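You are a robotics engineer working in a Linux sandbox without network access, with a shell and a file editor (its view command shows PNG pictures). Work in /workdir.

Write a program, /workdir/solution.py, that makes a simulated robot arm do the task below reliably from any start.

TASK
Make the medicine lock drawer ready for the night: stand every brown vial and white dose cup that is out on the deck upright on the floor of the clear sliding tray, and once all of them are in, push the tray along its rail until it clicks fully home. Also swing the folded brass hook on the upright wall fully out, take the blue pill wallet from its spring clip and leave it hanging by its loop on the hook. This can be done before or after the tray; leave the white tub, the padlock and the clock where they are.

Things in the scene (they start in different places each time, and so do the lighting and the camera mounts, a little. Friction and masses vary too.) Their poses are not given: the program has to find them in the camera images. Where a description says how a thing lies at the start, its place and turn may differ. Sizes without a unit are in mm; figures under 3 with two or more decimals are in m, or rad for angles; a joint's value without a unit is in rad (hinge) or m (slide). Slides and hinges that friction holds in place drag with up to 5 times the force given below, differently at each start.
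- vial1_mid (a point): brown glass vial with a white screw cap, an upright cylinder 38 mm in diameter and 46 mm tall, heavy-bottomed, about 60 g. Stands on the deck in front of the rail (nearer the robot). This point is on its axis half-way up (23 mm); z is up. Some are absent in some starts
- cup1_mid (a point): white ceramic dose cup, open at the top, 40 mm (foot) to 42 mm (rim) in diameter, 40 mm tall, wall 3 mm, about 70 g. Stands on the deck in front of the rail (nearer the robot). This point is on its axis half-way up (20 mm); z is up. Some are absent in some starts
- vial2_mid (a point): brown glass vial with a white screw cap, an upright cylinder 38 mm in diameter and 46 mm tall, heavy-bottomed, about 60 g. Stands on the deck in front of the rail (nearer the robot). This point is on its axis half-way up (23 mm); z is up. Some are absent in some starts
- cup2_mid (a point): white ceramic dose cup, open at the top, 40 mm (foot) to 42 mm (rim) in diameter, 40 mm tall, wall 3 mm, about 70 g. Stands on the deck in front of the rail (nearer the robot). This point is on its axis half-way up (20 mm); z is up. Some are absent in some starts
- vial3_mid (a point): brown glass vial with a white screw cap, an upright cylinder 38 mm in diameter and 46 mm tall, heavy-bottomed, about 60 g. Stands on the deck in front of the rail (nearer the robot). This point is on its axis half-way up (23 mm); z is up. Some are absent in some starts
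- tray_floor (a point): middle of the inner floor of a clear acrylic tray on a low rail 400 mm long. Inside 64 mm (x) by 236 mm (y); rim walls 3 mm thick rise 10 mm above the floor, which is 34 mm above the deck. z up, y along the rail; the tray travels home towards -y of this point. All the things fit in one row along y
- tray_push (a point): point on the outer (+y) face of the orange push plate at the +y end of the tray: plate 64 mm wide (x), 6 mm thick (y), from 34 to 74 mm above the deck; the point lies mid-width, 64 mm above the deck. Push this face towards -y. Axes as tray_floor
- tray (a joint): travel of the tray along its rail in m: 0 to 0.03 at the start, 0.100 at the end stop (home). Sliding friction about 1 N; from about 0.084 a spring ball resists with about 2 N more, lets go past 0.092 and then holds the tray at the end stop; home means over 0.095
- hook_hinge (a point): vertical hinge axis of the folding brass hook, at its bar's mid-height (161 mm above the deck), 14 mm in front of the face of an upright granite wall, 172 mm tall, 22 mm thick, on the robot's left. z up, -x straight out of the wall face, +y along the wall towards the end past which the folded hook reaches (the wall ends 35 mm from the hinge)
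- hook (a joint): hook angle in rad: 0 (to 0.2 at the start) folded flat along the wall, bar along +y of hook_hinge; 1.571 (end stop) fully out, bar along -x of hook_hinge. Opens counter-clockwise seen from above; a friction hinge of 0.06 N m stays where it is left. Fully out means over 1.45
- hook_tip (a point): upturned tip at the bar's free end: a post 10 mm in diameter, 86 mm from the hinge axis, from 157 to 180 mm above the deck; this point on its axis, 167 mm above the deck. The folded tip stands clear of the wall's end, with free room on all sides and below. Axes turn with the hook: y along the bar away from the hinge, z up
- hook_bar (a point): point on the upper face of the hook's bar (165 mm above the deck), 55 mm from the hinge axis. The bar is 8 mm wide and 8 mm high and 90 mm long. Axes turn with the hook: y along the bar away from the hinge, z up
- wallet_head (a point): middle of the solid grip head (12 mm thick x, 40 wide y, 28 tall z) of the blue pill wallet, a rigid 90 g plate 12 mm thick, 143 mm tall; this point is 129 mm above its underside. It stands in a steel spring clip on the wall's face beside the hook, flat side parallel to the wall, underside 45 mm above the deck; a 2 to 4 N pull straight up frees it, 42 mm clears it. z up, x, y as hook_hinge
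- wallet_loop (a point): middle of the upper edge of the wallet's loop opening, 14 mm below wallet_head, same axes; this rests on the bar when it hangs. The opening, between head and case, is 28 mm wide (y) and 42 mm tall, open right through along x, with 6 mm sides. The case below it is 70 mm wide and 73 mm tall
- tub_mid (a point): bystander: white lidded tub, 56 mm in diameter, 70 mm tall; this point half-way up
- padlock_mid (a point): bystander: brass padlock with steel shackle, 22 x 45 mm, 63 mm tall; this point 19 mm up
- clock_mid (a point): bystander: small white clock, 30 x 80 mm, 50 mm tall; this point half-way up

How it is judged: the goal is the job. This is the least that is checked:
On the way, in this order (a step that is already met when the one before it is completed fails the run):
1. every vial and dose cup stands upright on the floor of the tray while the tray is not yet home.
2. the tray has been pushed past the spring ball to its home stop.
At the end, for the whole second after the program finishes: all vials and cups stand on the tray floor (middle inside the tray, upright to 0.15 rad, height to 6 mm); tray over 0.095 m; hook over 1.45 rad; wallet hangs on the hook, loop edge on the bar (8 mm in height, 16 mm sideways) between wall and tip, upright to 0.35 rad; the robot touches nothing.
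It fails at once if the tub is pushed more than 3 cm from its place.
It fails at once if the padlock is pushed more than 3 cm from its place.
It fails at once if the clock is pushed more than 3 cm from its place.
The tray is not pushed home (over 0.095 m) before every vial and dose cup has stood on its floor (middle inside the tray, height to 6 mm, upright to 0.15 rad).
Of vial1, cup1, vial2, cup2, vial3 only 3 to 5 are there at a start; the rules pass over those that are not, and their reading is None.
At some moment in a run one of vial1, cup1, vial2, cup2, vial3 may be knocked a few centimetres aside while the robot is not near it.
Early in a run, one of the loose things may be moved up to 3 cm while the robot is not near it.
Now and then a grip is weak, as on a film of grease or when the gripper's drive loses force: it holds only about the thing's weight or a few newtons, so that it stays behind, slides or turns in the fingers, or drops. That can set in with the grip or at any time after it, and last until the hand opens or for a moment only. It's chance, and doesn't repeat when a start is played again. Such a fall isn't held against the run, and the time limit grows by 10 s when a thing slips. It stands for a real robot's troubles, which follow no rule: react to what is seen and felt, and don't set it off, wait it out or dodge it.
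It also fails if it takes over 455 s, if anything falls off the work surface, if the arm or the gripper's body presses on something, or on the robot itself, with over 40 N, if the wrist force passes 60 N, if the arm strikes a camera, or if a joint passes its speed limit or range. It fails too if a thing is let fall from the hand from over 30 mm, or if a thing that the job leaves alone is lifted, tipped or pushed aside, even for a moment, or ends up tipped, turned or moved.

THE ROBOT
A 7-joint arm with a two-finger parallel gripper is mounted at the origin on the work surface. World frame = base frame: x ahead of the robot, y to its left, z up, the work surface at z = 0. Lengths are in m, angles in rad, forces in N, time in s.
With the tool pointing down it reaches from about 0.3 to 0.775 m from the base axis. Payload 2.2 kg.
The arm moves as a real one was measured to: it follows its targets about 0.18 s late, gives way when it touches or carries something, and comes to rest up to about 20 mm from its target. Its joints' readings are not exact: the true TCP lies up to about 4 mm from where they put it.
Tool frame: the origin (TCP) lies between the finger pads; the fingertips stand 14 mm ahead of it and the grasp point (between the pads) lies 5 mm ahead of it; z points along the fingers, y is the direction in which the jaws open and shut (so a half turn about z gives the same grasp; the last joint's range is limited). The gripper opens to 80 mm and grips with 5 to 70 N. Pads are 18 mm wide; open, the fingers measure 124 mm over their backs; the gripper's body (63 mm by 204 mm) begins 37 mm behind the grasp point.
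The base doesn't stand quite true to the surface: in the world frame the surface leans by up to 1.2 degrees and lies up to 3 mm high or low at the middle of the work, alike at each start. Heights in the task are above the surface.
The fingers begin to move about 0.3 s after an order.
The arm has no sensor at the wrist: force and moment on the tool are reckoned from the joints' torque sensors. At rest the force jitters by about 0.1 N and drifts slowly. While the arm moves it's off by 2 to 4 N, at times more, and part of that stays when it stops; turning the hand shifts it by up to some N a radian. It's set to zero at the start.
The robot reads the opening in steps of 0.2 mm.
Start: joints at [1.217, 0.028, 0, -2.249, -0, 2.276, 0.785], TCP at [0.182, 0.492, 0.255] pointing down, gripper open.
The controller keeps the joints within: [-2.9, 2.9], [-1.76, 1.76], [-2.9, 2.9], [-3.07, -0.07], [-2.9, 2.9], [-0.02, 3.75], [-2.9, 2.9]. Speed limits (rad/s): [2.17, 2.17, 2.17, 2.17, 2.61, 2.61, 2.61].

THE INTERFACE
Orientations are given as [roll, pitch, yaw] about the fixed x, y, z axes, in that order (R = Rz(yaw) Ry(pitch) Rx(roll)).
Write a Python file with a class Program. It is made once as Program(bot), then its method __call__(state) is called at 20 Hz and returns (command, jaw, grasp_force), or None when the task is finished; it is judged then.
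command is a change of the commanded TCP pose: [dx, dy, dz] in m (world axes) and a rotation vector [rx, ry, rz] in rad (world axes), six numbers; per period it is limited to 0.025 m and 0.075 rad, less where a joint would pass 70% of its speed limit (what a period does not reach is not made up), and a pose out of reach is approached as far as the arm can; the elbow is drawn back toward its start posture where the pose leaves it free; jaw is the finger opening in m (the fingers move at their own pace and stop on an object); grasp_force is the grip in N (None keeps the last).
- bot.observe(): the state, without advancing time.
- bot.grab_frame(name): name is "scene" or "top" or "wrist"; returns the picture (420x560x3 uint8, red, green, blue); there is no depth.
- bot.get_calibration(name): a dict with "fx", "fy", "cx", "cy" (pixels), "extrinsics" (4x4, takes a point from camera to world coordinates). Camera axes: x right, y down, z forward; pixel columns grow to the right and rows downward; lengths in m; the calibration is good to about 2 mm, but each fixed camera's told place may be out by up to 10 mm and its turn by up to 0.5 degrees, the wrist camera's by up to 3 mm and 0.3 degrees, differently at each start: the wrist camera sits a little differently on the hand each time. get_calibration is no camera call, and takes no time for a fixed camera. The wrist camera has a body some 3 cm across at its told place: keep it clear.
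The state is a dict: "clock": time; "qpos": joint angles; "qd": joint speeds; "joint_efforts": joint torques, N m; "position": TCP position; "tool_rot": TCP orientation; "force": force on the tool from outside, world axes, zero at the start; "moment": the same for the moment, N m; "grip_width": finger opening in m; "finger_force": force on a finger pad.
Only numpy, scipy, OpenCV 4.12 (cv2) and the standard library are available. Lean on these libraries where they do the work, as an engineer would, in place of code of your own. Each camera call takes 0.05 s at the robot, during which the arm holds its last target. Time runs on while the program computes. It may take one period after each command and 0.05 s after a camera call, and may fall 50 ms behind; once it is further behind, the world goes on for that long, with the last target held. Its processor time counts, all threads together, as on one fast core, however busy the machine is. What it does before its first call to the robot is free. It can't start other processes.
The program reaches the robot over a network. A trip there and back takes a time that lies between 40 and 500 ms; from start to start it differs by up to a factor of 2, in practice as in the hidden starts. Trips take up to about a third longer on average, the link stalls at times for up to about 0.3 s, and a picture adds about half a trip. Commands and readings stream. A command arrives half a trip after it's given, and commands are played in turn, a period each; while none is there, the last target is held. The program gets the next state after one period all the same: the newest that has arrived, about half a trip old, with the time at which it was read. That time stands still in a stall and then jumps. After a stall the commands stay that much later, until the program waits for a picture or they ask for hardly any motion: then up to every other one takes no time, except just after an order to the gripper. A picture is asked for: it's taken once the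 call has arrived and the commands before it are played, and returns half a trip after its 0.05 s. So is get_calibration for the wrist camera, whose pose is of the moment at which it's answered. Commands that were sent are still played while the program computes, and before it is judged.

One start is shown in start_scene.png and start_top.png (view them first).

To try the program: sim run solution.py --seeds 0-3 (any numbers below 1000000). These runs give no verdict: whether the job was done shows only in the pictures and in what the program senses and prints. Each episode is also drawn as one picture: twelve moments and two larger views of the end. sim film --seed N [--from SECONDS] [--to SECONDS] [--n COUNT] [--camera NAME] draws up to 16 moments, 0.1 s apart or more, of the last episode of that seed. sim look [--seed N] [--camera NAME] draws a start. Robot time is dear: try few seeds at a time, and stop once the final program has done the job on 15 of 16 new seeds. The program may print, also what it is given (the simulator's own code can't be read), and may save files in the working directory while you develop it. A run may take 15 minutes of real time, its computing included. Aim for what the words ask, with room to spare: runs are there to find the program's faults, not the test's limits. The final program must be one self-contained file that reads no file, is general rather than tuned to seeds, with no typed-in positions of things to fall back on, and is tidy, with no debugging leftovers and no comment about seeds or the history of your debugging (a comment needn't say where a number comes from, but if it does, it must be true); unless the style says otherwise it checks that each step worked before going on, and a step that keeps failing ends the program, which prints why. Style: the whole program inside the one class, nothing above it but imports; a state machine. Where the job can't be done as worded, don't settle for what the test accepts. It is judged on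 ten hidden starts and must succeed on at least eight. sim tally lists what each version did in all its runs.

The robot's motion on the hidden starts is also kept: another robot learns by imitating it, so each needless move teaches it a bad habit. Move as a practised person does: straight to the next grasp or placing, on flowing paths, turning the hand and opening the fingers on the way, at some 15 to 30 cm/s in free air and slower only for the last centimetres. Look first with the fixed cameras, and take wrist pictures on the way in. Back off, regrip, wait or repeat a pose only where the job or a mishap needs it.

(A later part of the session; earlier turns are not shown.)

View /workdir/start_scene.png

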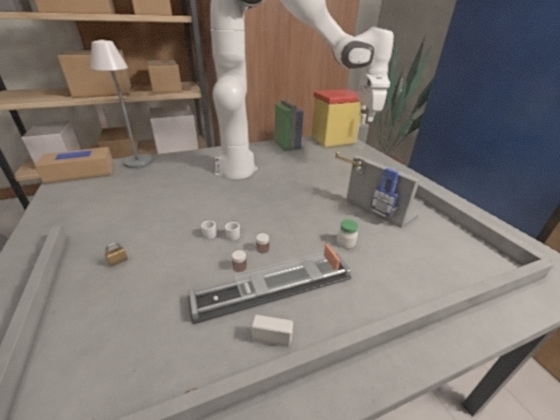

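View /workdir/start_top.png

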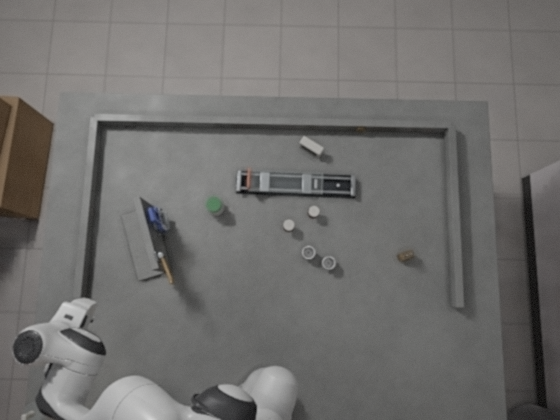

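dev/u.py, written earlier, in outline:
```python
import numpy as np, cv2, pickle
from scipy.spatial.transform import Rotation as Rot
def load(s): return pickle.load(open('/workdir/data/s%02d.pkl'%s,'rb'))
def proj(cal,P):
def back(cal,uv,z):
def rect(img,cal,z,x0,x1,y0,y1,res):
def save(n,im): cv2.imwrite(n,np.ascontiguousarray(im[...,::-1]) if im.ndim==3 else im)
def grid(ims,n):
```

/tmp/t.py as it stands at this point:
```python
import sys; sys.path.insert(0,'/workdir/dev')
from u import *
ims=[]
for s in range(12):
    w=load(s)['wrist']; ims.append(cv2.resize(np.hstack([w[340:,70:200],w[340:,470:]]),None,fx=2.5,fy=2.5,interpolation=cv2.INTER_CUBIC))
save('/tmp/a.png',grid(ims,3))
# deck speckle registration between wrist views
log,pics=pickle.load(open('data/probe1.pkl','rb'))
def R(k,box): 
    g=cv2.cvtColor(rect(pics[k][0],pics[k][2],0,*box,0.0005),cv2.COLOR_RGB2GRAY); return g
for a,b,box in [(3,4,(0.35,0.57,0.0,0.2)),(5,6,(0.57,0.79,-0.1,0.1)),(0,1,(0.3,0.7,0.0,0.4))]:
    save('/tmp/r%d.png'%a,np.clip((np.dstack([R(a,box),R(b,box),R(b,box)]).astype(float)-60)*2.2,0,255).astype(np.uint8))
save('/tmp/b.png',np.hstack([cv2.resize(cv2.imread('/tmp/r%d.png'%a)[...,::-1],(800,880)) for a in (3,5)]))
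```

```bash
cd /workdir; cat > solution.py <<'E'
import itertools
from types import SimpleNamespace

import cv2
import numpy as np
from scipy import ndimage
from scipy.optimize import least_squares
from scipy.spatial.transform import Rotation


class Program:
    """Loads the vials and cups, pushes the tray home, opens the hook, hangs the wallet.

    A state machine. Each state is a generator method that yields once per control
    period and returns the name of the next state, or None to end the program.
    The top camera gives the layout; a wrist picture on the way in refines each target.
    """

    DT = 0.05
    FAST, SLOW = 0.30, 0.14  # peak speeds in free air and close to things
    UP = np.array([0.0, 0.0, 1.0])
    MAX_TRIES = 4

    # The arm: link parameters (a, d, alpha), stiffness, joint friction and sag.
    LINKS = ((0, 0.333, 0), (0, 0, -np.pi / 2), (0, 0.316, np.pi / 2), (0.0825, 0, np.pi / 2),
             (-0.0825, 0.384, -np.pi / 2), (0, 0, np.pi / 2), (0.088, 0, np.pi / 2))
    TOOL_LENGTH = 0.2056
    START_JOINTS = np.array([1.217, 0.028, 0.0, -2.249, 0.0, 2.276, 0.785])
    JOINT_STIFFNESS = np.diag([40.0, 30, 50, 25, 35, 25, 10])
    TOOL_STIFFNESS = np.diag([400.0, 400, 400, 15, 15, 15])
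    FRICTION = np.array([0.40, 0.80, 0.40, 0.95, 0.40, 0.55, 0.45])
    SAG = np.array([0.0, -1.9, 0.0, 1.33, 0.0, 0.08, 0.0])

    # The hand.
    OPEN = 0.064
    GRIP_FORCE = 30.0
    PADS_IN_CAMERA = np.array([0.0154, 0.0386, 0.1175])

    # The things.
    KINDS = {"vial": SimpleNamespace(radius=0.019, top_radius=0.0180, height=0.046, grip=0.037),
             "cup": SimpleNamespace(radius=0.021, top_radius=0.0207, height=0.040, grip=0.033)}
    HOVER = 0.135  # TCP height for the picture before a pick
    CARRY = 0.094  # height of a carried item's foot
    TRAY_FLOOR, TRAY_LENGTH = 0.034, 0.236
    PLATE_TO_FLOOR = 0.005  # from the plate's middle to the start of the floor
    BALL_AT_HOME = 0.211  # from the plate to the spring ball when the tray is home
    BAR_TOP, TIP_RADIUS, HANG_RADIUS = 0.165, 0.086, 0.053
    HEAD_IN_WALL = np.array([-0.008, -0.120, 0.174])
    HEAD_TO_LOOP = 0.014

    def __init__(self, bot):
        cv2.setNumThreads(1)
        self.bot = bot
        self.now = None
        self.tries = {}

        self.joints = self.START_JOINTS.copy()
        self.goal, self.goal_rot, _ = self.kinematics(self.joints)
        self.sent, self.sent_rot = self.goal, self.goal_rot
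        self.legs = []
        self.drag = np.zeros(7)
        self.sag = self.SAG.copy()
        self.jaw = 0.08
        self.held = None

        self.lens = self.mount = None
        self.items, self.loaded, self.bystanders = [], [], []
        self.item = self.tray = self.wall = self.wallet = None
        self.hook_angle = 0.0

        self.state = "survey"
        self.steps = self.survey()

    def __call__(self, state):
        self.now = state
        if self.held and state["grip_width"] < self.held.width - 0.008:
            self.enter(self.lose_grip())
        while self.state:
            try:
                next(self.steps)
                return self.servo(), self.jaw, self.GRIP_FORCE
            except StopIteration as end:
                self.enter(end.value)
        return None

    def enter(self, name):
        self.state = name
        self.steps = getattr(self, name)() if name else None

    def retry(self, problem, state):
        """The state that mends a problem, or None once it has come up too often."""
        self.tries[problem] = self.tries.get(problem, 0) + 1
        if self.tries[problem] > self.MAX_TRIES:
            return self.give_up(problem)
        print(f"{problem}: trying again")
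        return state

    @staticmethod
    def give_up(problem):
        print(f"Giving up: {problem}")

    def lose_grip(self):
        """Stops the move under way; returns the state that deals with the loss."""
        name, self.held = self.held.name, None
        self.goal, self.goal_rot = self.reference()
        self.legs = []
        return self.give_up(f"the {name} slipped")

    # ------------------------------------------------------------------ states

    def survey(self):
        """Finds everything in the top picture and calibrates the wrist camera."""
        yield
        view = self.fixed_view("top")
        self.tray, self.wall = self.find_tray(view), self.find_wall(view)
        if self.tray is None or self.wall is None:
            return self.retry("the tray or the wall is not in the top picture", "survey")
        self.bystanders = self.find_bystanders(view)
        self.items = self.find_items(view)
        if not self.items:
            return self.retry("no vial or cup is in the top picture", "survey")
        self.calibrate_wrist()
        return "approach_item"

    def approach_item(self):
        """Goes above the next item and measures it with the wrist camera."""
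        self.item = item = min(self.items, key=self.pick_order)
        self.jaw = self.OPEN
        yield from self.travel(np.r_[item.foot[:2], self.HOVER], self.down(self.grasp_yaw(item)[0]))
        view = yield from self.look()
        if item not in self.update_items(view):
            return self.give_up("item not seen")
        return "grasp_item"

    def grasp_item(self):
        item = self.item
        kind = self.KINDS[item.kind]
        grasp = item.foot + kind.grip * self.UP
        yield from self.descend(grasp, self.down(self.grasp_yaw(item)[0]))
        width = yield from self.close()
        tcp, rot = self.pose()
        if abs(width - 2 * kind.radius) > 0.005 or tcp[2] > grasp[2] + 0.010:
            yield from self.release()
            yield from self.rise(self.HOVER)
            return self.retry("the fingers missed the item", "approach_item")
        foot = rot.inv().apply(item.foot - tcp) * [1, 0, 1]
        self.held = SimpleNamespace(name="item", width=width, foot=foot, weight=0.65)
        return "carry_item"

    def carry_item(self):
        """Carries the item over its place and measures the plate and the row from there."""
        rot = self.down(self.tray.yaw)
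        _, entry = self.next_place()
        over = np.r_[entry[:2], self.tray.origin[2] + self.CARRY] - rot.apply(self.held.foot)
        yield from self.rise(over[2])
        yield from self.go(over, rot)
        view = yield from self.look()
        if not self.loaded and not self.measure_plate(view):
            return self.give_up("the plate is not in the wrist picture")
        self.update_row(view)
        return "place_item"

    def place_item(self):
        """Lowers the item clear of its neighbour, closes the gap on the way, and lets go."""
        rot = self.down(self.tray.yaw)
        place, entry = self.next_place()
        in_hand = rot.apply(self.held.foot)
        yield from self.descend(entry - in_hand - 0.003 * self.UP, rot, lead=0.35)
        yield from self.go(place - in_hand - 0.003 * self.UP, speed=self.SLOW)
        yield from self.arrive()
        tcp, rot = self.pose()
        foot = tcp + rot.apply(self.held.foot)
        if foot[2] > place[2] + 0.025:
            return self.retry("the item met something above the tray floor", "carry_item")
        yield from self.release()
        self.item.foot = np.r_[foot[:2], place[2]]
        self.items.remove(self.item)
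        self.loaded.append(self.item)
        if not self.items:
            return "check_row"
        yield from self.rise(self.HOVER)
        return "approach_item"

    def check_row(self):
        """On the way to the plate, checks that every item stands in the tray."""
        length = -min(self.local(self.tray, item.foot)[1] for item in self.loaded)
        over = self.world(self.tray, [0, -0.085, 0.045 + 0.85 * length])
        yield from self.rise(over[2], lead=None)
        yield from self.go(over, self.down(self.tray.yaw))
        view = yield from self.look()
        if len(self.update_row(view)) < len(self.loaded):
            return self.give_up("an item does not stand in the tray")
        return "push_tray"

    def push_tray(self):
        """Pushes the plate with the shut fingers until the end stop is felt."""
        self.jaw = 0.0
        touch, height = 0.012, 0.068
        start = self.world(self.tray, [0, touch + 0.016, height])
        yaw = max((self.tray.yaw, self.tray.yaw - np.pi),
                  key=lambda yaw: min(self.clearance(start, yaw, fingers=False), 0.015))
        yield from self.go(np.r_[start[:2], self.goal[2] - 0.04], self.down(yaw), lead=0.45)
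        yield from self.go(start, lead=0.12)
        along = self.world(self.tray, [0, 1, 0]) - self.tray.origin
        target = self.world(self.tray, [0, touch - self.tray.to_go - 0.020, height])
        for _ in range(self.MAX_TRIES):
            yield from self.go(target, speed=self.SLOW)
            yield from self.arrive()
            tcp, _ = self.pose()
            pushed = touch - self.local(self.tray, tcp)[1]
            if self.push_force(-along) > 9.5 and pushed > self.tray.to_go - 0.010:
                self.tray.origin = self.tray.origin - pushed * along
                yield from self.go(tcp + 0.012 * along, speed=self.SLOW, lead=0.2)
                return "approach_hook"
            target = target - 0.007 * along
        return self.give_up("the tray does not go home")

    def approach_hook(self):
        """Goes above the wall and measures the hook and the wallet."""
        over = self.world(self.wall, [-0.03, -0.04, 0.31])
        yield from self.rise(over[2], lead=None)
        yield from self.go(over, self.down(self.wall.yaw))
        view = yield from self.look()
        if not self.measure_wall(view):
            return self.give_up("the hook or the wallet is not in the wrist picture")
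        return "swing_hook"

    def swing_hook(self):
        """Sweeps the bar round to its stop with a corner of the shut fingers."""
        self.jaw = 0.0
        corner = np.array([0.009, 0.016, 0.0])
        angles = np.linspace(self.hook_angle - 0.28, np.pi / 2 + 0.16, 30)
        radii = np.interp(angles, [0, np.pi / 2], [0.052, 0.068])
        arc = np.c_[-radii * np.sin(angles), radii * np.cos(angles), np.full(30, 0.166)] + corner
        arc[:, 1] = np.where(angles < 0, radii + corner[1], arc[:, 1])
        arc = self.world(self.wall, arc)
        rot = self.down(self.wall.yaw)
        yield from self.go(np.r_[arc[0, :2], self.goal[2] - 0.04], rot, lead=0.45)
        yield from self.go(arc[0], lead=0.1)
        yield from self.go(arc[-1], speed=self.SLOW, via=arc[:-1])
        yield from self.wait(0.25)
        yield from self.go(self.world(self.wall, [-0.055, 0.028, 0.18]), lead=0.25)
        return "approach_wallet"

    def approach_wallet(self):
        """On the way to the wallet, checks the hook and measures both again."""
        over = self.world(self.wall, [-0.045, -0.075, 0.27])
        yield from self.rise(over[2])
        self.jaw = self.OPEN
        yield from self.go(over, self.down(self.wall.yaw))
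        self.hook_angle = np.pi / 2
        view = yield from self.look()
        if not self.measure_wall(view):
            return self.give_up("the hook or the wallet is not in the wrist picture")
        if self.hook_angle < 1.50:
            return self.retry("the hook is not fully out", "swing_hook")
        return "grasp_wallet"

    def grasp_wallet(self):
        """Grips the head across its width, which centres the loop between the fingers."""
        grasp = self.wallet + 0.003 * self.UP
        yield from self.descend(grasp, self.down(self.wall.yaw))
        width = yield from self.close()
        if abs(width - 0.040) > 0.004:
            yield from self.release()
            return self.retry("the fingers missed the wallet", "approach_wallet")
        tcp, rot = self.pose()
        head = rot.inv().apply(self.wallet - tcp) * [1, 0, 1]
        self.held = SimpleNamespace(name="wallet", width=width, head=head, weight=0.9)
        return "carry_wallet"

    def carry_wallet(self):
        """Draws the wallet out of its clip and brings the loop round in front of the tip."""
        rot = self.down(self.wall.yaw)
        yield from self.go(self.goal + 0.066 * self.UP, speed=self.SLOW, lead=0.15)
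        out = self.world(self.wall, [-0.122, 0, 0]) - self.wall.origin
        out *= 1 - self.local(self.wall, self.goal)[0] / -0.122
        yield from self.go(self.goal + out, lead=0.35)
        yield from self.go(self.loop_to_tcp(0.122, 0.024, rot), rot)
        view = yield from self.look()
        if not self.measure_held_wallet(view):
            return self.give_up("the hook or the wallet is not in the wrist picture")
        return "hang_wallet"

    def hang_wallet(self):
        """Passes the loop over the tip, lowers it onto the bar and lets go."""
        rot = self.down(self.wall.yaw)
        front = self.loop_to_tcp(0.122, 0.024, rot)
        yield from self.go(front, rot, speed=self.SLOW, lead=0.3)
        yield from self.go(self.loop_to_tcp(self.HANG_RADIUS, 0.024, rot), speed=self.SLOW, lead=0.2)
        seat = self.loop_to_tcp(self.HANG_RADIUS, 0.0, rot)
        yield from self.go(seat - 0.004 * self.UP, speed=self.SLOW / 2)
        yield from self.arrive()
        if np.linalg.norm(self.pose()[0] - seat) > 0.014:
            yield from self.go(self.goal + 0.024 * self.UP, speed=self.SLOW)
            yield from self.go(front, speed=self.SLOW)
            return self.retry("the loop caught on the hook", "carry_wallet")
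        yield from self.release()
        return "check_wallet"

    def check_wallet(self):
        """Lifts the hand clear and checks that the wallet hangs on the opened hook."""
        yield from self.go(self.goal + 0.085 * self.UP)
        view = yield from self.look()
        print("Done")
        return None

    # ---------------------------------------------------------------- planning

    def world(self, frame, points):
        """From the tray's or wall's frame (x along its yaw for the wall) to the world."""
        return frame.origin + Rotation.from_euler("z", frame.turn).apply(points)

    def local(self, frame, points):
        return Rotation.from_euler("z", -frame.turn).apply(points - frame.origin)

    @staticmethod
    def down(yaw):
        return Rotation.from_euler("xyz", [np.pi, 0, yaw])

    def next_place(self):
        """Where the held item's foot goes in the row, and where it enters the tray."""
        edge = min((self.local(self.tray, item.foot)[1] - self.KINDS[item.kind].radius
                    for item in self.loaded), default=-self.PLATE_TO_FLOOR)
        room = edge + self.PLATE_TO_FLOOR + self.TRAY_LENGTH
        room -= sum(2 * self.KINDS[item.kind].radius for item in self.items)
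        gap = np.clip(room / (len(self.items) + 2), 0.001, 0.012)
        middle = edge - self.KINDS[self.item.kind].radius
        return (self.world(self.tray, [0, middle - gap, self.TRAY_FLOOR]),
                self.world(self.tray, [0, middle - max(gap, 0.010), self.TRAY_FLOOR]))

    def loop_to_tcp(self, radius, lift, rot):
        """The TCP that holds the loop's edge `lift` above the bar, `radius` from the hinge."""
        bar = [-radius * np.sin(self.hook_angle), radius * np.cos(self.hook_angle), self.BAR_TOP]
        head = self.world(self.wall, bar) + (lift + self.HEAD_TO_LOOP) * self.UP
        return head - rot.apply(self.held.head)

    def obstacles(self, skip):
        """Everything around as upright cylinders, in rows of x, y, radius, top."""
        rows = list(self.bystanders)
        for item in self.items + self.loaded:
            if item is not skip:
                kind = self.KINDS[item.kind]
                rows.append([*item.foot[:2], kind.radius, item.foot[2] + kind.height])
        rows += [[*self.world(self.tray, [0, y, 0])[:2], 0.040, 0.044] for y in np.arange(-0.34, 0.02, 0.02)]
        rows += [[*self.world(self.tray, [x, 0, 0])[:2], 0.008, 0.074] for x in (-0.026, 0, 0.026)]
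        rows += [[*self.world(self.wall, [0.01, y, 0])[:2], 0.032, 0.19] for y in np.arange(-0.18, 0.09, 0.02)]
        return np.array(rows)

    def clearance(self, tcp, yaw, skip=None, fingers=True, obstacles=None):
        """The least gap between the things and the hand, which points down."""
        # Boxes in the tool frame: middle x, y, half size x, y, underside above the TCP.
        parts = [(0, 0, 0.032, 0.102, 0.032), (0.084, -0.015, 0.022, 0.030, 0.055)]
        if fingers:
            parts.append((0, 0, 0.011, self.OPEN / 2 + 0.020, -0.014))
        things = self.obstacles(skip) if obstacles is None else obstacles
        x = (things[:, :2] - tcp[:2]) @ [np.cos(yaw), np.sin(yaw)]
        y = (things[:, :2] - tcp[:2]) @ [np.sin(yaw), -np.cos(yaw)]
        gaps = []
        for mid_x, mid_y, half_x, half_y, bottom in parts:
            beside = np.hypot(np.maximum(abs(x - mid_x) - half_x, 0), np.maximum(abs(y - mid_y) - half_y, 0))
            gaps.append(np.maximum(beside - things[:, 2], tcp[2] + bottom - things[:, 3]).min())
        return min(gaps)

    def grasp_yaw(self, item):
        """The yaw nearest the tray's that leaves room round the hand, and that room."""
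        tcp = item.foot + self.KINDS[item.kind].grip * self.UP
        things = self.obstacles(item)
        options = []
        for turn in np.radians(np.arange(-170, 100, 10)):
            yaw = self.tray.yaw + turn
            if abs(np.pi / 4 + np.arctan2(tcp[1], tcp[0]) - yaw) < 2.6:
                room = self.clearance(tcp, yaw, obstacles=things)
                options.append((min(room, 0.014) - 0.003 * abs(turn), yaw, room))
        return max(options)[1:]

    def pick_order(self, item):
        """Items with room round them come first, and of those the nearest to the rail."""
        return self.grasp_yaw(item)[1] < 0.008, abs(self.local(self.tray, item.foot)[0])

    # ------------------------------------------------------------------ motion

    def go(self, position, rot=None, speed=FAST, lead=0.0, via=None):
        """Starts a smooth leg and returns `lead` seconds before its end.

        Legs that overlap in time add up, which rounds the corners between them.
        """
        rot = self.goal_rot if rot is None else rot
        path = np.vstack([self.goal if via is None else via, position]) - position
        turn = (self.goal_rot * rot.inv()).as_rotvec()
        length = np.linalg.norm(np.diff(path, axis=0), axis=1).sum()
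        duration = max(np.pi / 2 * length / speed, 2.0 * np.sqrt(length), 1.3 * np.linalg.norm(turn), 0.3)
        leg = SimpleNamespace(path=path, turn=turn, duration=duration, time=0.0)
        self.legs.append(leg)
        self.goal, self.goal_rot = np.array(position), rot
        while lead is not None and leg.duration - leg.time > lead:
            yield
        return leg

    def rise(self, height, lead=0.28):
        """Goes straight up, far enough for a sideways leg to follow."""
        start = self.goal[2]
        leg = yield from self.go(np.r_[self.goal[:2], max(height, start)], lead=None)
        while self.reference()[0][2] < min(start + 0.042, self.goal[2] - 0.001):
            yield

    def travel(self, position, rot):
        """Crosses at the present height and comes down as soon as the way is clear."""
        start = self.goal
        things, yaw = self.obstacles(None), rot.as_euler("xyz")[2]
        blocked = max((share for share in np.linspace(0, 1, 21) if self.clearance(
            np.r_[(start + share * (position - start))[:2], position[2]], yaw, obstacles=things) < 0.03), default=0)
        if start[2] < position[2] + 0.01 or blocked == 0:
            yield from self.go(position, rot)
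            return
        leg = yield from self.go(np.r_[position[:2], start[2]], rot, lead=None)
        while self.progress(leg) < blocked - 0.1:
            yield
        yield from self.go(position, speed=self.FAST * 0.7)
        while self.legs:
            yield

    def descend(self, position, rot, lead=0.0):
        """Lines up over a target while coming down on it."""
        aside = np.linalg.norm((position - self.goal)[:2])
        yield from self.go(np.r_[position[:2], self.goal[2]], rot, lead=0.4 if aside > 0.012 else 0.5)
        yield from self.go(position, speed=self.SLOW * 1.3, lead=lead)

    def wait(self, seconds):
        for _ in range(round(seconds / self.DT)):
            yield

    def arrive(self):
        """Waits until the readings show that the arm has finished its move."""
        still, clock = 0, self.now["clock"]
        for tick in range(50):
            yield
            if self.now["clock"] > clock:
                clock = self.now["clock"]
                speed = np.linalg.norm(self.kinematics(self.now["qpos"])[2][:3] @ self.now["qd"])
                still = still + 1 if speed < 0.012 else 0
                near = np.linalg.norm(self.now["position"] - self.goal) < 0.006
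                if still >= 1 and near or still >= 2 and tick >= 10:
                    return

    def close(self):
        """Shuts the fingers; returns the width at which they stop."""
        self.jaw = 0.0
        for _ in range(60):
            yield
            if self.now["finger_force"] > 0.4 * self.GRIP_FORCE or self.now["grip_width"] < 0.02:
                break
            if self.now["grip_width"] < 0.046:
                yield from self.wait(0.15)
                break
        self.rebase()
        return self.now["grip_width"]

    def release(self):
        """Opens the fingers and waits until they are seen to move."""
        self.held = None
        width, self.jaw = self.now["grip_width"], self.OPEN - 0.004
        for _ in range(60):
            yield
            if self.now["grip_width"] > min(width + 0.001, self.jaw - 0.002):
                return

    def look(self):
        """A wrist picture at the end of a move."""
        while self.legs:
            yield
        yield from self.wait(0.25)
        image = self.bot.grab_frame("wrist")
        self.now = self.bot.observe()
        self.rebase()
        tcp, rot = self.pose()
        return SimpleNamespace(image=image, lens=self.lens, rot=rot.as_matrix() @ self.mount[:3, :3],
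                               eye=tcp + rot.apply(self.mount[:3, 3]))

    def pose(self):
        return np.array(self.now["position"]), Rotation.from_euler("xyz", self.now["tool_rot"])

    @staticmethod
    def progress(leg):
        return 0.5 - 0.5 * np.cos(np.pi * min(leg.time / leg.duration, 1.0))

    def reference(self):
        """The pose that the hand should have now."""
        position, rot = self.goal, self.goal_rot
        for leg in reversed(self.legs):
            share = self.progress(leg)
            knots = np.linspace(0, 1, len(leg.path))
            position = position + [np.interp(share, knots, axis) for axis in leg.path.T]
            rot = Rotation.from_rotvec((1 - share) * leg.turn) * rot
        return position, rot

    def kinematics(self, joints):
        """The TCP's position, orientation and Jacobian."""
        pose, axes, origins = np.eye(4), [], []
        for (a, d, alpha), angle in zip(self.LINKS, joints):
            ca, sa, c, s = np.cos(alpha), np.sin(alpha), np.cos(angle), np.sin(angle)
            pose = pose @ [[c, -s, 0, a], [s * ca, c * ca, -sa, -sa * d], [s * sa, c * sa, ca, ca * d], [0, 0, 0, 1]]
            axes.append(pose[:3, 2])
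            origins.append(pose[:3, 3])
        tcp = pose[:3, 3] + self.TOOL_LENGTH * pose[:3, 2]
        rot = Rotation.from_matrix(pose[:3, :3]) * Rotation.from_euler("z", -np.pi / 4)
        return tcp, rot, np.hstack([np.cross(axes, tcp - np.array(origins)), axes]).T

    def compliance(self, jacobian):
        """The matrix that takes joint torques to the tool's deflection."""
        return jacobian @ np.linalg.inv(jacobian.T @ self.TOOL_STIFFNESS @ jacobian + self.JOINT_STIFFNESS)

    def load_torque(self, jacobian):
        return self.sag + jacobian[2] * (self.held.weight if self.held else 0.0)

    def spring_torque(self):
        """The joint torques with which the arm pulls towards its target, and the Jacobian."""
        tcp, rot, jacobian = self.kinematics(self.now["qpos"])
        stretch = np.r_[self.sent - tcp, (self.sent_rot * rot.inv()).as_rotvec()]
        return jacobian.T @ np.linalg.solve(self.compliance(jacobian) @ jacobian.T, stretch), jacobian

    def push_force(self, direction):
        """The force with which the resting arm presses along a direction."""
        torque, jacobian = self.spring_torque()
        torque = torque - self.load_torque(jacobian) - self.FRICTION * self.drag
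        return np.linalg.lstsq(jacobian.T, torque, rcond=None)[0][:3] @ direction

    def rebase(self):
        """Lets the next move start from where the resting arm really is."""
        torque, jacobian = self.spring_torque()
        torque = torque - self.load_torque(jacobian)
        self.drag = np.clip(torque / self.FRICTION, -1, 1)
        self.sag = self.sag + torque - self.FRICTION * self.drag
        self.goal, self.goal_rot = self.pose()
        self.joints = np.array(self.now["qpos"])
        self.legs = []

    def servo(self):
        """This period's command: the reference, led by what friction and sag take away."""
        for leg in self.legs:
            leg.time += self.DT
        self.legs = [leg for leg in self.legs if leg.time < leg.duration]
        position, rot = self.reference()
        tcp, tool, jacobian = self.kinematics(self.joints)
        inverse = np.linalg.pinv(jacobian)
        step = inverse @ np.r_[position - tcp, (rot * tool.inv()).as_rotvec()]
        elbow = (np.eye(7) - inverse @ jacobian) @ (self.now["qpos"] - self.joints)
        self.joints = self.joints + step + 0.05 * elbow
        self.drag = np.clip(self.drag + np.clip(step / 0.003, -0.5, 0.5), -1, 1)
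        if self.legs:
            self.sag += 0.03 * (self.SAG - self.sag)
        lead = self.compliance(jacobian) @ (self.FRICTION * self.drag + self.load_torque(jacobian))
        shift = position + lead[:3] - self.sent
        turn = (Rotation.from_rotvec(lead[3:]) * rot * self.sent_rot.inv()).as_rotvec()
        shift *= min(1.0, 0.022 / max(np.linalg.norm(shift), 1e-9))
        turn *= min(1.0, 0.07 / max(np.linalg.norm(turn), 1e-9))
        self.sent, self.sent_rot = self.sent + shift, Rotation.from_rotvec(turn) * self.sent_rot
        return np.r_[shift, turn]

    # ----------------------------------------------------------------- cameras

    def fixed_view(self, name):
        lens = self.bot.get_calibration(name)
        pose = np.array(lens["extrinsics"])
        return SimpleNamespace(image=self.bot.grab_frame(name), lens=lens, rot=pose[:3, :3], eye=pose[:3, 3])

    def calibrate_wrist(self):
        """The camera's pose on the hand, corrected by where it sees the open finger pads."""
        self.lens = lens = self.bot.get_calibration("wrist")
        grey = cv2.cvtColor(self.bot.grab_frame("wrist"), cv2.COLOR_RGB2GRAY).astype(float)
        tcp, rot = self.pose()
        tool = np.eye(4)
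        tool[:3, :3], tool[:3, 3] = rot.as_matrix(), tcp
        self.mount = np.linalg.inv(tool) @ lens["extrinsics"]

        def first_dark(profile):
            fall = -ndimage.gaussian_filter1d(profile, 1.0, order=1)
            index = np.argmax(fall > 0.6 * fall.max())
            return index + np.argmax(fall[index:index + 3])

        row = 335 + np.mean([first_dark(grey[335:385, left:left + 20].mean(1)) for left in (135, 512)])
        band = grey[int(row) + 32:int(row) + 42].mean(0)
        left, right = 205 - first_dark(band[205:155:-1]), 465 + first_dark(band[465:515])
        depth = lens["fx"] * self.now["grip_width"] / (right - left)
        pads = depth * np.array([((left + right) / 2 - lens["cx"]) / lens["fx"], (row - lens["cy"]) / lens["fy"], 1])
        self.pads = pads
        if np.linalg.norm(self.PADS_IN_CAMERA - pads) < 0.007:
            self.mount[:3, 3] += self.mount[:3, :3] @ (self.PADS_IN_CAMERA - pads)

    @staticmethod
    def project(view, points):
        seen = (points - view.eye) @ view.rot
        lens = view.lens
        return seen[..., :2] / seen[..., 2:] * [lens["fx"], lens["fy"]] + [lens["cx"], lens["cy"]]

    def sample(self, view, image, points):
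        """The image at a 2-D array of world points; NaN outside the picture."""
        pixels = self.project(view, points).astype(np.float32)
        return cv2.remap(image, pixels, None, cv2.INTER_LINEAR, borderValue=(np.nan,) * 3)

    @staticmethod
    def grid(middle, half_x, half_y, step):
        """Level world points round a middle."""
        x, y = np.meshgrid(np.arange(-half_x, half_x, step), np.arange(-half_y, half_y, step), indexing="ij")
        return np.stack([x, y, 0 * x], -1) + middle

    @staticmethod
    def brightness(view):
        return np.log(cv2.cvtColor(view.image, cv2.COLOR_RGB2GRAY).astype(np.float32) + 10)

    @staticmethod
    def colour(view, name):
        """How strongly each pixel has a colour, taking the picture's median as grey."""
        image = cv2.GaussianBlur(view.image.astype(np.float32), (0, 0), 0.8)
        image /= np.median(image[::6, ::6], axis=(0, 1))
        red, green, blue = cv2.split(image / (image.sum(2, keepdims=True) + 0.2))
        if name == "orange":
            return np.minimum(red - green, 1.5 * (red - 2 * green + blue))
        if name == "brass":
            return np.minimum(np.minimum(red - blue, 2 * (green - blue)), 4 * (green - blue) - 1.5 * (red - green))
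        if name == "blue":
            return blue - np.maximum(red, green)
        return green - np.maximum(red, blue)

    # ------------------------------------------------------------- top picture

    def peak(self, view, image, points, size):
        """The point of a grid at which the image, averaged over a box, is largest."""
        level = cv2.blur(np.nan_to_num(self.sample(view, image, points)), size)
        index = np.unravel_index(level.argmax(), level.shape)
        return points[index], level[index]

    def find_tray(self, view):
        """The tray's frame: origin on the deck under the plate, home towards -y."""
        orange = self.colour(view, "orange")
        plate, strength = self.peak(view, orange, self.grid([0.6, 0, 0.06], 0.22, 0.45, 0.002), (3, 29))
        if strength < 0.025:
            return None
        grey = self.brightness(view)
        tray = SimpleNamespace(origin=plate * [1, 1, 0], turn=0.0)
        strip = self.grid([0, -0.17, 0.025], 0.05, 0.15, 0.002)

        def rail(turn):
            tray.turn = turn
            return self.sample(view, grey, self.world(tray, strip.reshape(-1, 3)).reshape(strip.shape))

        # The rail's rods and edges are sharpest when averaged along their own direction.
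        turns = np.arange(-0.3, 0.3, 0.005)
        sharpness = [np.square(np.diff(rail(turn).mean(1))).sum() for turn in turns]
        tray.turn = turns[ndimage.gaussian_filter1d(sharpness, 2).argmax()]
        tray.yaw = tray.turn + np.pi / 2
        spot = cv2.GaussianBlur(grey, (0, 0), 1.0) - cv2.GaussianBlur(grey, (0, 0), 2.5)
        track = self.grid([0, -0.296, 0.015], 0.010, 0.030, 0.001)
        ball, _ = self.peak(view, spot, self.world(tray, track.reshape(-1, 3)).reshape(track.shape), (3, 3))
        tray.to_go = np.clip(-self.local(tray, ball)[1] - self.BALL_AT_HOME, 0.07, 0.10)
        return tray

    def find_wall(self, view):
        """The wall's frame, with its origin on the deck under the hinge."""
        blue = self.colour(view, "blue")
        wallet, strength = self.peak(view, blue, self.grid([0.52, 0.3, 0.165], 0.28, 0.25, 0.002), (11, 15))
        points = self.grid(np.r_[wallet[:2] - [0.15, 0], 0.163], 0.11, 0.16, 0.002)
        brass = np.nan_to_num(self.sample(view, self.colour(view, "brass"), points))
        labels, count = ndimage.label(brass > 0.4 * brass.max())
        if strength < 0.04 or brass.max() < 0.04:
            return None
        bar = points[labels == 1 + np.argmax(ndimage.sum(brass, labels, range(1, count + 1)))][:, :2]
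        middle = bar.mean(0)
        along = np.linalg.svd(bar - middle, full_matrices=False)[2][0]
        along *= np.sign(along @ (middle - wallet[:2]))
        hinge = middle - 0.050 * along
        turn = np.arctan2(*(wallet[:2] - hinge)[::-1]) - np.arctan2(*self.HEAD_IN_WALL[1::-1])
        turn %= 2 * np.pi
        self.hook_angle = np.clip(np.arctan2(-along[0], along[1]) - turn, 0, 0.2)
        return SimpleNamespace(origin=np.r_[hinge, 0], turn=turn, yaw=turn)

    def find_bystanders(self, view):
        """The padlock and the tub, as obstacles."""
        found = []
        points = self.grid([0.55, 0, 0.04], 0.25, 0.58, 0.003)
        beside_wall = self.local(self.wall, points.reshape(-1, 3))[:, 0].reshape(points.shape[:2]) > -0.06
        for name, radius, top in (("brass", 0.028, 0.063), ("green", 0.032, 0.070)):
            level = cv2.blur(np.nan_to_num(self.sample(view, self.colour(view, name), points)), (11, 11))
            level[beside_wall] = 0
            if level.max() > 0.03:
                found.append([*points[np.unravel_index(level.argmax(), level.shape)][:2], radius, top])
        return found

    def find_items(self, view):
        """The vials and cups on the deck: bright discs and rings in front of the rail."""
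        points = self.grid([0.47, 0, 0.043], 0.25, 0.56, 0.002)
        grey = np.nan_to_num(self.sample(view, self.brightness(view), points))
        ring, outside = self.around(grey, 8.5, 16), self.around(grey, 13.5, 16)
        contrast = np.sort(ring - outside, axis=0)[:10].mean(0)
        flat = points.reshape(-1, 3)
        free = (self.local(self.tray, flat)[:, 0] < -0.05) & (self.local(self.wall, flat)[:, 0] < -0.05)
        for x, y, radius, _ in self.bystanders:
            free &= np.hypot(flat[:, 0] - x, flat[:, 1] - y) > radius + 0.008
        contrast *= free.reshape(contrast.shape)
        hollow = ring.mean(0) - self.around(grey, 5, 8).mean(0)
        peaks = np.argwhere((contrast == ndimage.maximum_filter(contrast, 25)) & (contrast > self.THR))
        peaks = sorted(map(tuple, peaks), key=lambda index: -contrast[index])[:5]
        return [SimpleNamespace(id=n, foot=points[index] * [1, 1, 0], kind="cup" if hollow[index] > 0 else "vial",
                                c=contrast[index], h=hollow[index]) for n, index in enumerate(peaks)]
    THR = 0.06

    @staticmethod
    def around(image, radius, count):
        """For each pixel, the image at `count` places on a circle round it."""
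        angles = np.arange(count) * 2 * np.pi / count
        return np.array([cv2.warpAffine(image, np.float32([[1, 0, -radius * np.cos(a)], [0, 1, -radius * np.sin(a)]]),
                                        image.shape[::-1], borderMode=cv2.BORDER_REPLICATE) for a in angles])

    # ---------------------------------------------------------- wrist pictures

    def find_tops(self, view, middle, half_x, half_y):
        """The upright vials and cups that stand round a point, at about its height."""
        grey = cv2.GaussianBlur(self.brightness(view), (0, 0), 1.0)
        points = self.grid(middle + 0.043 * self.UP, half_x, half_y, 0.0015)
        level = self.sample(view, grey, points)
        rings = [self.around(level, radius, 20) for radius in (11, 12, 13, 14, 15, 16)]
        edge = np.max([np.nan_to_num(np.clip(inner - outer, -0.15, 0.15)).mean(0)
                       for inner, outer in zip(rings, rings[2:])], axis=0)
        peaks = np.argwhere((edge == ndimage.maximum_filter(edge, 25)) & (edge > 0.07))
        tops = [self.measure_top(view, grey, points[tuple(index)]) for index in peaks]
        return [top for top in tops if top and abs(top.foot[2] - middle[2]) < 0.016]

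    def measure_top(self, view, grey, middle):
        """Fits a circle to an item's top; its apparent size gives the height."""
        angles = np.arange(64) * 2 * np.pi / 64
        rays = np.c_[np.cos(angles), np.sin(angles), 0 * angles]
        radii = np.arange(0.010, 0.026, 0.0002)
        radius = None
        for window in (0.003, 0.0015):
            polar = self.sample(view, grey, middle + rays[:, None] * radii[:, None])
            fall = np.nan_to_num(polar[:, :-4] - polar[:, 4:])
            at = radii[2:-2]
            if radius is None:
                level = ndimage.uniform_filter1d(np.clip(fall, 0, 0.1).mean(0), 7)
                radius = at[np.argmax(level * (at > 0.016))]
            near = fall * (abs(at - radius) < window)
            seen = near.max(1) > 0.02
            if seen.sum() < 24:
                return None
            rim = (rays * at[near.argmax(1), None])[seen, :2]
            fit = least_squares(lambda p: np.linalg.norm(rim - p[:2], axis=1) - p[2], [0, 0, radius],
                                loss="cauchy", f_scale=0.0004)
            middle, radius = middle + np.r_[fit.x[:2], 0], fit.x[2]
        if (abs(fit.fun) < 0.0007).sum() < 32:
            return None
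        inside = np.nanmedian(polar[seen][:, abs(radii - 0.92 * radius) < 0.0005].mean(1)
                              - polar[seen][:, abs(radii - 0.76 * radius) < 0.0008].mean(1))
        name = "cup" if inside > 0.04 else "vial"
        kind = self.KINDS[name]
        top = view.eye + (middle - view.eye) * kind.top_radius / radius
        return SimpleNamespace(kind=name, foot=top - kind.height * self.UP, inside=inside, n=(abs(fit.fun) < 0.0007).sum())

    @staticmethod
    def match(items, tops, reach):
        """Gives each item the nearest top within reach; returns the items that got one."""
        pairs = [(np.linalg.norm((item.foot - top.foot)[:2]), i, j)
                 for i, item in enumerate(items) for j, top in enumerate(tops)]
        matched = {}
        for distance, i, j in sorted(pairs):
            if distance < reach and i not in matched and j not in matched.values():
                matched[i] = j
                items[i].foot, items[i].kind = tops[j].foot, tops[j].kind
        return [items[i] for i in matched]

    def update_items(self, view):
        tops = self.find_tops(view, self.item.foot, 0.12, 0.12)
        return self.match(self.items, tops, 0.07)

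    def update_row(self, view):
        middle = self.world(self.tray, [0, -0.12, self.TRAY_FLOOR])
        return self.match(self.loaded, self.find_tops(view, middle, 0.06, 0.15), 0.025)

    @staticmethod
    def box(x, y, z):
        return np.array(list(itertools.product(x, y, z)), float)

    @staticmethod
    def post(x, y, radius, heights):
        angles = np.arange(12) * np.pi / 6
        return np.vstack([np.c_[x + radius * np.cos(angles), y + radius * np.sin(angles), np.full(12, z)]
                          for z in heights])

    def fit_outline(self, view, mask, shape, guess, spread, cover=None):
        """Fits a shape of convex parts to a colour mask.

        `shape` takes parameters, the first two being world x and y, to the parts' corners;
        `cover` does the same for a part in front. `spread` says how sure the guess is.
        Returns the parameters, or None if the outline does not agree with the mask.
        """
        def hull(corners):
            return cv2.convexHull(self.project(view, corners).astype(np.float32))[:, 0]

        def distance(corners, pixels):
            polygon = hull(corners)
            sides = np.roll(polygon, -1, axis=0) - polygon
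            normals = sides[:, ::-1] * [1, -1] / (np.linalg.norm(sides, axis=1, keepdims=True) + 1e-9)
            return (pixels @ normals.T - (polygon * normals).sum(1)).max(1)

        def drawn(params):
            canvas = np.zeros(mask.shape, np.uint8)
            for part in shape(params):
                cv2.fillConvexPoly(canvas, np.rint(hull(part)).astype(np.int32), 1)
            return canvas

        def residuals(params, pixels):
            outside = np.min([distance(part, pixels) for part in shape(params)], axis=0)
            if cover:
                outside = np.maximum(outside, -distance(cover(params), pixels))
            return outside + 0.5

        guess, spread = np.array(guess, float), np.array(spread, float)
        mask = cv2.morphologyEx(mask.astype(np.uint8), cv2.MORPH_OPEN, np.ones((3, 3), np.uint8))

        # Slide the drawn shape over the mask for a start within reach of the fit.
        middle = shape(guess)[0].mean(0)
        per_metre = (self.project(view, middle + 0.001 * np.eye(3)[:2]) - self.project(view, middle)).T / 0.001
        reach = int(2.5 * spread[0] * np.abs(per_metre).max() / 3) + 1
        small = [cv2.resize(image.astype(np.float32), None, fx=1 / 3, fy=1 / 3, interpolation=cv2.INTER_AREA)
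                 for image in (mask, drawn(guess))]
        halo = small[1] - 0.4 * cv2.dilate(small[1], np.ones((7, 7), np.uint8))
        overlap = cv2.matchTemplate(np.pad(small[0], reach), halo, cv2.TM_CCORR)
        params = guess.copy()
        params[:2] += np.linalg.solve(per_metre, 3.0 * (np.array(cv2.minMaxLoc(overlap)[3]) - reach))

        edge = np.argwhere(mask > cv2.erode(mask, cv2.getStructuringElement(cv2.MORPH_CROSS, (3, 3))))[:, ::-1]
        edge = edge[abs(residuals(params, edge)) < 25]
        if len(edge) < 60:
            return None
        edge = edge[::len(edge) // 250 + 1]
        for scale in (6.0, 1.5):
            def cost(steps):
                errors = residuals(params + steps * spread, edge) / scale
                robust = np.sign(errors) * np.sqrt(np.log1p(errors ** 2))
                return np.r_[robust, (params - guess) / spread + steps]

            def slope(steps):
                base = cost(steps)
                return np.array([cost(steps + nudge) - base for nudge in 0.01 * np.eye(len(steps))]).T / 0.01

            params = params + spread * least_squares(cost, 0 * guess, slope, ftol=1e-3, max_nfev=15).x
        agree = np.mean(abs(residuals(params, edge)) < 2.5)
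        self.last_fit = (shape(params), agree)
        return params if agree > 0.45 else None

    def placed(self, parts, params):
        """Parts turned about z by params[3] and moved to params[:3]."""
        c, s = np.cos(params[3]), np.sin(params[3])
        return [part @ [[c, s, 0], [-s, c, 0], [0, 0, 1]] + params[:3] for part in parts]

    def measure_plate(self, view):
        plate = [self.box((-0.032, 0.032), (-0.003, 0.003), (0.034, 0.074))]
        fit = self.fit_outline(view, self.colour(view, "orange") > 0.10, lambda p: self.placed(plate, p),
                               [*self.tray.origin, self.tray.turn], [0.01, 0.01, 0.006, 0.01])
        if fit is not None:
            self.tray.origin = fit[:3]
        return fit is not None

    def fit_hook(self, view, spread):
        """The hinge's foot and the bar's direction, or None."""
        hook = [self.box((-0.004, 0.004), (0.0, 0.090), (0.157, 0.165)),
                np.vstack([self.post(0, self.TIP_RADIUS, 0.005, (0.157, 0.1765)),
                           self.post(0, self.TIP_RADIUS, 0.003, (0.1795,))])]
        cap = [self.post(0, 0, 0.0078, (0.167, 0.174))]
        return self.fit_outline(view, self.colour(view, "brass") > 0.10, lambda p: self.placed(hook, p),
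                                [*self.wall.origin, self.wall.turn + self.hook_angle], spread,
                                cover=lambda p: self.placed(cap, p)[0])

    def fit_wallet(self, view, head, turn, spread):
        """The wallet head's position, its turn about z and its swing, or None."""
        wallet = [self.box((-0.006, 0.006), (-0.020, 0.020), (-0.014, 0.014)),
                  self.box((-0.005, 0.005), (-0.020, -0.014), (-0.056, -0.014)),
                  self.box((-0.005, 0.005), (0.014, 0.020), (-0.056, -0.014)),
                  self.box((-0.006, 0.006), (-0.035, 0.035), (-0.129, -0.056))]

        def shape(params):
            swing = Rotation.from_euler("y", params[4]).as_matrix()
            return self.placed([part @ swing.T for part in wallet], params)

        return self.fit_outline(view, self.colour(view, "blue") > 0.08, shape, [*head, turn, 0], spread)

    def measure_wall(self, view):
        """The wall's frame and the hook's angle, from the hook and the wallet in its clip."""
        hook = self.fit_hook(view, [0.01, 0.01, 0.005, 0.2])
        wallet = self.fit_wallet(view, self.world(self.wall, self.HEAD_IN_WALL), self.wall.turn,
                                 [0.01, 0.01, 0.006, 0.06, 0.003])
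        if hook is None or wallet is None:
            return False
        self.wallet = wallet[:3]
        turn = np.arctan2(*(wallet - np.r_[hook, 0])[1::-1]) - np.arctan2(*self.HEAD_IN_WALL[1::-1])
        self.wall.turn = self.wall.yaw = turn % (2 * np.pi)
        self.wall.origin = hook[:3]
        self.hook_angle = hook[3] - self.wall.turn
        return True

    def measure_held_wallet(self, view):
        """How the wallet sits in the fingers, and where the hook's tip is from here."""
        tcp, rot = self.pose()
        hook = self.fit_hook(view, [0.004, 0.004, 0.001, 0.01])
        wallet = self.fit_wallet(view, tcp + rot.apply(self.held.head), self.wall.turn, [0.002, 0.002, 0.008, 0.03, 0.1])
        if hook is None or wallet is None:
            return False
        self.wall.origin, self.hook_angle = hook[:3], hook[3] - self.wall.turn
        self.held.head = rot.inv().apply(wallet[:3] - tcp)
        return True
E
cat > /tmp/t.py <<'E'
import sys,time; sys.path.insert(0,'/workdir/dev'); sys.path.insert(0,'/workdir')
from u import *
from solution import Program
from types import SimpleNamespace as NS
class B:
    def __init__(s,d): s.d=d
    def get_calibration(s,n): return s.d[n+'_cal']
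    def grab_frame(s,n): return s.d[n]
Program.THR=0.0
pads=[]
for s in range(12):
    d=load(s); P=Program(B(d)); P.now=d['st']; t=time.time()
    v=P.fixed_view('top'); P.tray=P.find_tray(v); P.wall=P.find_wall(v); P.bystanders=P.find_bystanders(v); it=P.find_items(v); P.calibrate_wrist(); pads.append(P.pads)
    print(s,'%.2fs'%(time.time()-t),P.tray.origin[:2],'%.3f %.3f'%(P.tray.turn,P.tray.to_go),P.wall.origin[:2],'%.2f %.2f'%(P.wall.turn,P.hook_angle),np.array(P.bystanders)[:,:2].ravel(),P.pads)
    print('    ',['%s %.2f %.2f c%.2f h%.2f'%(i.kind,*i.foot[:2],i.c,i.h) for i in it])
print(np.mean(pads,0),np.std(pads,0))
log,pics=pickle.load(open('data/probe1.pkl','rb'))
d=load(0); P=Program(B(d)); P.now=d['st']; P.calibrate_wrist();v=P.fixed_view('top'); P.tray=P.find_tray(v); P.wall=P.find_wall(v)
def V(k):
    P.now=pics[k][1]; tcp,rot=P.pose(); return NS(image=pics[k][0],lens=P.lens,rot=rot.as_matrix()@P.mount[:3,:3],eye=tcp+rot.apply(P.mount[:3,3]))
for k,m in [(3,(.48,.1,0)),(4,(.48,.1,0)),(7,(.53,-.2,0)),(1,(.48,.1,0))]:
    t=time.time(); print(k,P.find_tops(V(k),np.array(m),.12,.12),time.time()-t)
for k in (0,1,2):
    t=time.time()
    if k<2: print(k,P.fit_hook(V(k),[.01,.01,.005,.2]),P.last_fit[1],time.time()-t)
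    if k: print(k,P.fit_wallet(V(k),P.world(P.wall,P.HEAD_IN_WALL),P.wall.turn,[.01,.01,.006,.06,.003]),P.last_fit[1],time.time()-t)
E
python3 /tmp/t.py
```

```text
0 2.24s [0.69  0.078] 0.065 0.100 [0.4738 0.3031] 1.47 0.14 [ 0.42  -0.388  0.711  0.176] [0.0155 0.0392 0.1179]
     ['vial 0.46 -0.31 c0.29 h-0.19', 'vial 0.48 -0.17 c0.26 h-0.19', 'vial 0.46 0.09 c0.24 h-0.18', 'cup 0.55 -0.22 c0.20 h0.25', 'cup 0.54 0.16 c0.14 h0.22']
1 0.47s [ 0.698 -0.014] -0.035 0.077 [0.4335 0.3145] 1.87 0.11 [ 0.411 -0.367  0.711  0.116] [0.0121 0.0388 0.1182]
     ['cup 0.55 -0.27 c0.32 h0.10', 'vial 0.52 -0.20 c0.28 h-0.22', 'cup 0.54 -0.04 c0.26 h0.13', 'vial 0.50 0.10 c0.25 h-0.18', 'vial 0.37 -0.26 c0.25 h-0.18']
2 0.36s [ 0.688 -0.052] -0.010 0.088 [0.4905 0.3047] 1.49 0.11 [ 0.408 -0.397  0.723  0.176] [0.0147 0.0395 0.1194]
     ['vial 0.59 -0.09 c0.25 h-0.18', 'vial 0.56 0.00 c0.24 h-0.19', 'vial 0.44 -0.23 c0.22 h-0.19', 'cup 0.46 0.08 c0.12 h0.22', 'cup 0.55 -0.23 c0.12 h0.29']
3 0.34s [0.666 0.104] -0.010 0.090 [0.4841 0.2809] 1.73 0.17 [ 0.447 -0.412  0.762  0.179] [0.0144 0.0376 0.1171]
     ['vial 0.41 -0.24 c0.28 h-0.20', 'vial 0.54 -0.38 c0.23 h-0.19', 'vial 0.56 0.01 c0.21 h-0.19', 'cup 0.47 -0.18 c0.08 h0.23', 'cup 0.49 0.00 c0.07 h0.25']
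4 0.33s [0.696 0.04 ] -0.020 0.081 [0.3955 0.351 ] 1.49 0.19 [ 0.423 -0.439  0.723  0.164] [0.0144 0.0359 0.1205]
     ['vial 0.40 -0.31 c0.26 h-0.22', 'vial 0.52 -0.03 c0.24 h-0.19', 'cup 0.51 -0.11 c0.18 h0.11', 'cup 0.44 -0.06 c0.13 h0.13', 'vial 0.47 -0.02 c0.02 h-0.01']
5 0.29s [ 0.69 -0.03] -0.020 0.075 [0.4316 0.3271] 1.57 0.04 [ 0.405 -0.403  0.744  0.155] [0.0152 0.035  0.1194]
     ['vial 0.49 0.14 c0.27 h-0.20', 'cup 0.51 -0.15 c0.23 h0.14', 'cup 0.48 0.01 c0.18 h0.21', 'vial 0.39 0.26 c0.03 h-0.01', 'vial 0.63 0.22 c0.03 h-0.03']
6 0.30s [ 0.68  -0.106] -0.090 0.076 [0.4794 0.1921] 1.65 0.13 [ 0.474 -0.421  0.714  0.089] [0.0153 0.0382 0.1164]
     ['vial 0.53 0.04 c0.23 h-0.18', 'vial 0.49 -0.06 c0.23 h-0.20', 'vial 0.48 0.08 c0.21 h-0.18', 'cup 0.41 -0.16 c0.15 h0.06', 'cup 0.58 -0.22 c0.13 h0.16']
7 0.32s [ 0.626 -0.04 ] -0.045 0.090 [0.514  0.3165] 1.55 0.20 [ 0.417 -0.448  0.744  0.161] [0.0135 0.0377 0.1179]
     ['vial 0.44 -0.09 c0.27 h-0.23', 'vial 0.49 -0.04 c0.26 h-0.20', 'cup 0.50 -0.19 c0.12 h0.22', 'cup 0.43 -0.37 c0.11 h0.33', 'vial 0.39 -0.41 c0.05 h-0.03']
8 0.28s [ 0.58 -0.04] -0.065 0.100 [0.495  0.2296] 1.81 0.02 [ 0.447 -0.406  0.711  0.131] [0.0132 0.0384 0.1179]
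     ['vial 0.47 -0.01 c0.26 h-0.17', 'vial 0.42 -0.25 c0.23 h-0.19', 'cup 0.45 -0.32 c0.20 h0.23', 'vial 0.49 -0.37 c0.04 h-0.06', 'vial 0.50 -0.27 c0.03 h-0.07']
9 0.35s [0.726 0.062] -0.100 0.076 [0.5452 0.2654] 1.81 0.00 [ 0.384 -0.412  0.723  0.185] [0.0156 0.0379 0.1175]
     ['vial 0.51 -0.27 c0.28 h-0.18', 'vial 0.48 0.08 c0.27 h-0.19', 'vial 0.50 -0.15 c0.26 h-0.21', 'vial 0.69 0.24 c0.03 h-0.01', 'cup 0.67 0.18 c0.02 h0.02']
10 1.96s [0.648 0.008] 0.010 0.079 [0.5117 0.1932] 1.56 0.07 [ 0.402 -0.43   0.723  0.128] [0.0124 0.0389 0.1205]
     ['vial 0.54 -0.33 c0.38 h-0.17', 'vial 0.52 -0.02 c0.28 h-0.19', 'vial 0.38 -0.21 c0.26 h-0.22', 'cup 0.44 -0.07 c0.24 h0.04', 'vial 0.58 -0.30 c0.02 h-0.03']
11 2.60s [0.66  0.154] 0.035 0.100 [0.3757 0.3667] 1.46 0.20 [ 0.453 -0.424  0.774  0.164] [0.0154 0.0393 0.1198]
     ['vial 0.34 -0.24 c0.32 h-0.20', 'vial 0.54 0.08 c0.30 h-0.18', 'cup 0.50 -0.22 c0.27 h0.13', 'vial 0.59 0.07 c0.05 h-0.04', 'vial 0.59 0.12 c0.03 h-0.03']
[0.0143 0.038  0.1185] [0.0012 0.0013 0.0013]
3 [namespace(kind='vial', foot=array([0.4577, 0.0848, 0.0022]), inside=np.float32(-0.08143568), n=np.int64(43)), namespace(kind='cup', foot=array([ 0.5348,  0.145 , -0.0025]), inside=np.float32(0.4163437), n=np.int64(63))] 0.06736636161804199
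4 [namespace(kind='vial', foot=array([ 0.4579,  0.0829, -0.0067]), inside=np.float32(0.008409739), n=np.int64(60))] 0.06351470947265625
7 [namespace(kind='vial', foot=array([ 0.4772, -0.1702, -0.0052]), inside=np.float32(-0.0035774708), n=np.int64(49)), namespace(kind='vial', foot=array([ 0.4771, -0.1703, -0.0054]), inside=np.float32(-0.00323987), n=np.int64(49)), namespace(kind='cup', foot=array([ 0.5499, -0.2294, -0.001 ]), inside=np.float32(0.22691941), n=np.int64(62))] 0.0886538028717041
1 [namespace(kind='vial', foot=array([ 0.4518,  0.0725, -0.0104]), inside=np.float32(-0.0122385025), n=np.int64(60)), namespace(kind='cup', foot=array([0.5307, 0.146 , 0.0019]), inside=np.float32(0.25356746), n=np.int64(63))] 0.07322406768798828
0 [ 0.4629  0.2935 -0.0029  1.5875] 0.8739837398373984 0.14046883583068848
1 [ 0.4581  0.292  -0.0194  1.582 ] 0.7574468085106383 0.067840576171875
1 [ 0.5854  0.275   0.1692  1.4622 -0.0012] 0.6058823529411764 0.1224982738494873
2 [ 0.5814  0.2793  0.1731  1.4712 -0.0033] 0.6739130434782609 0.04630708694458008
```

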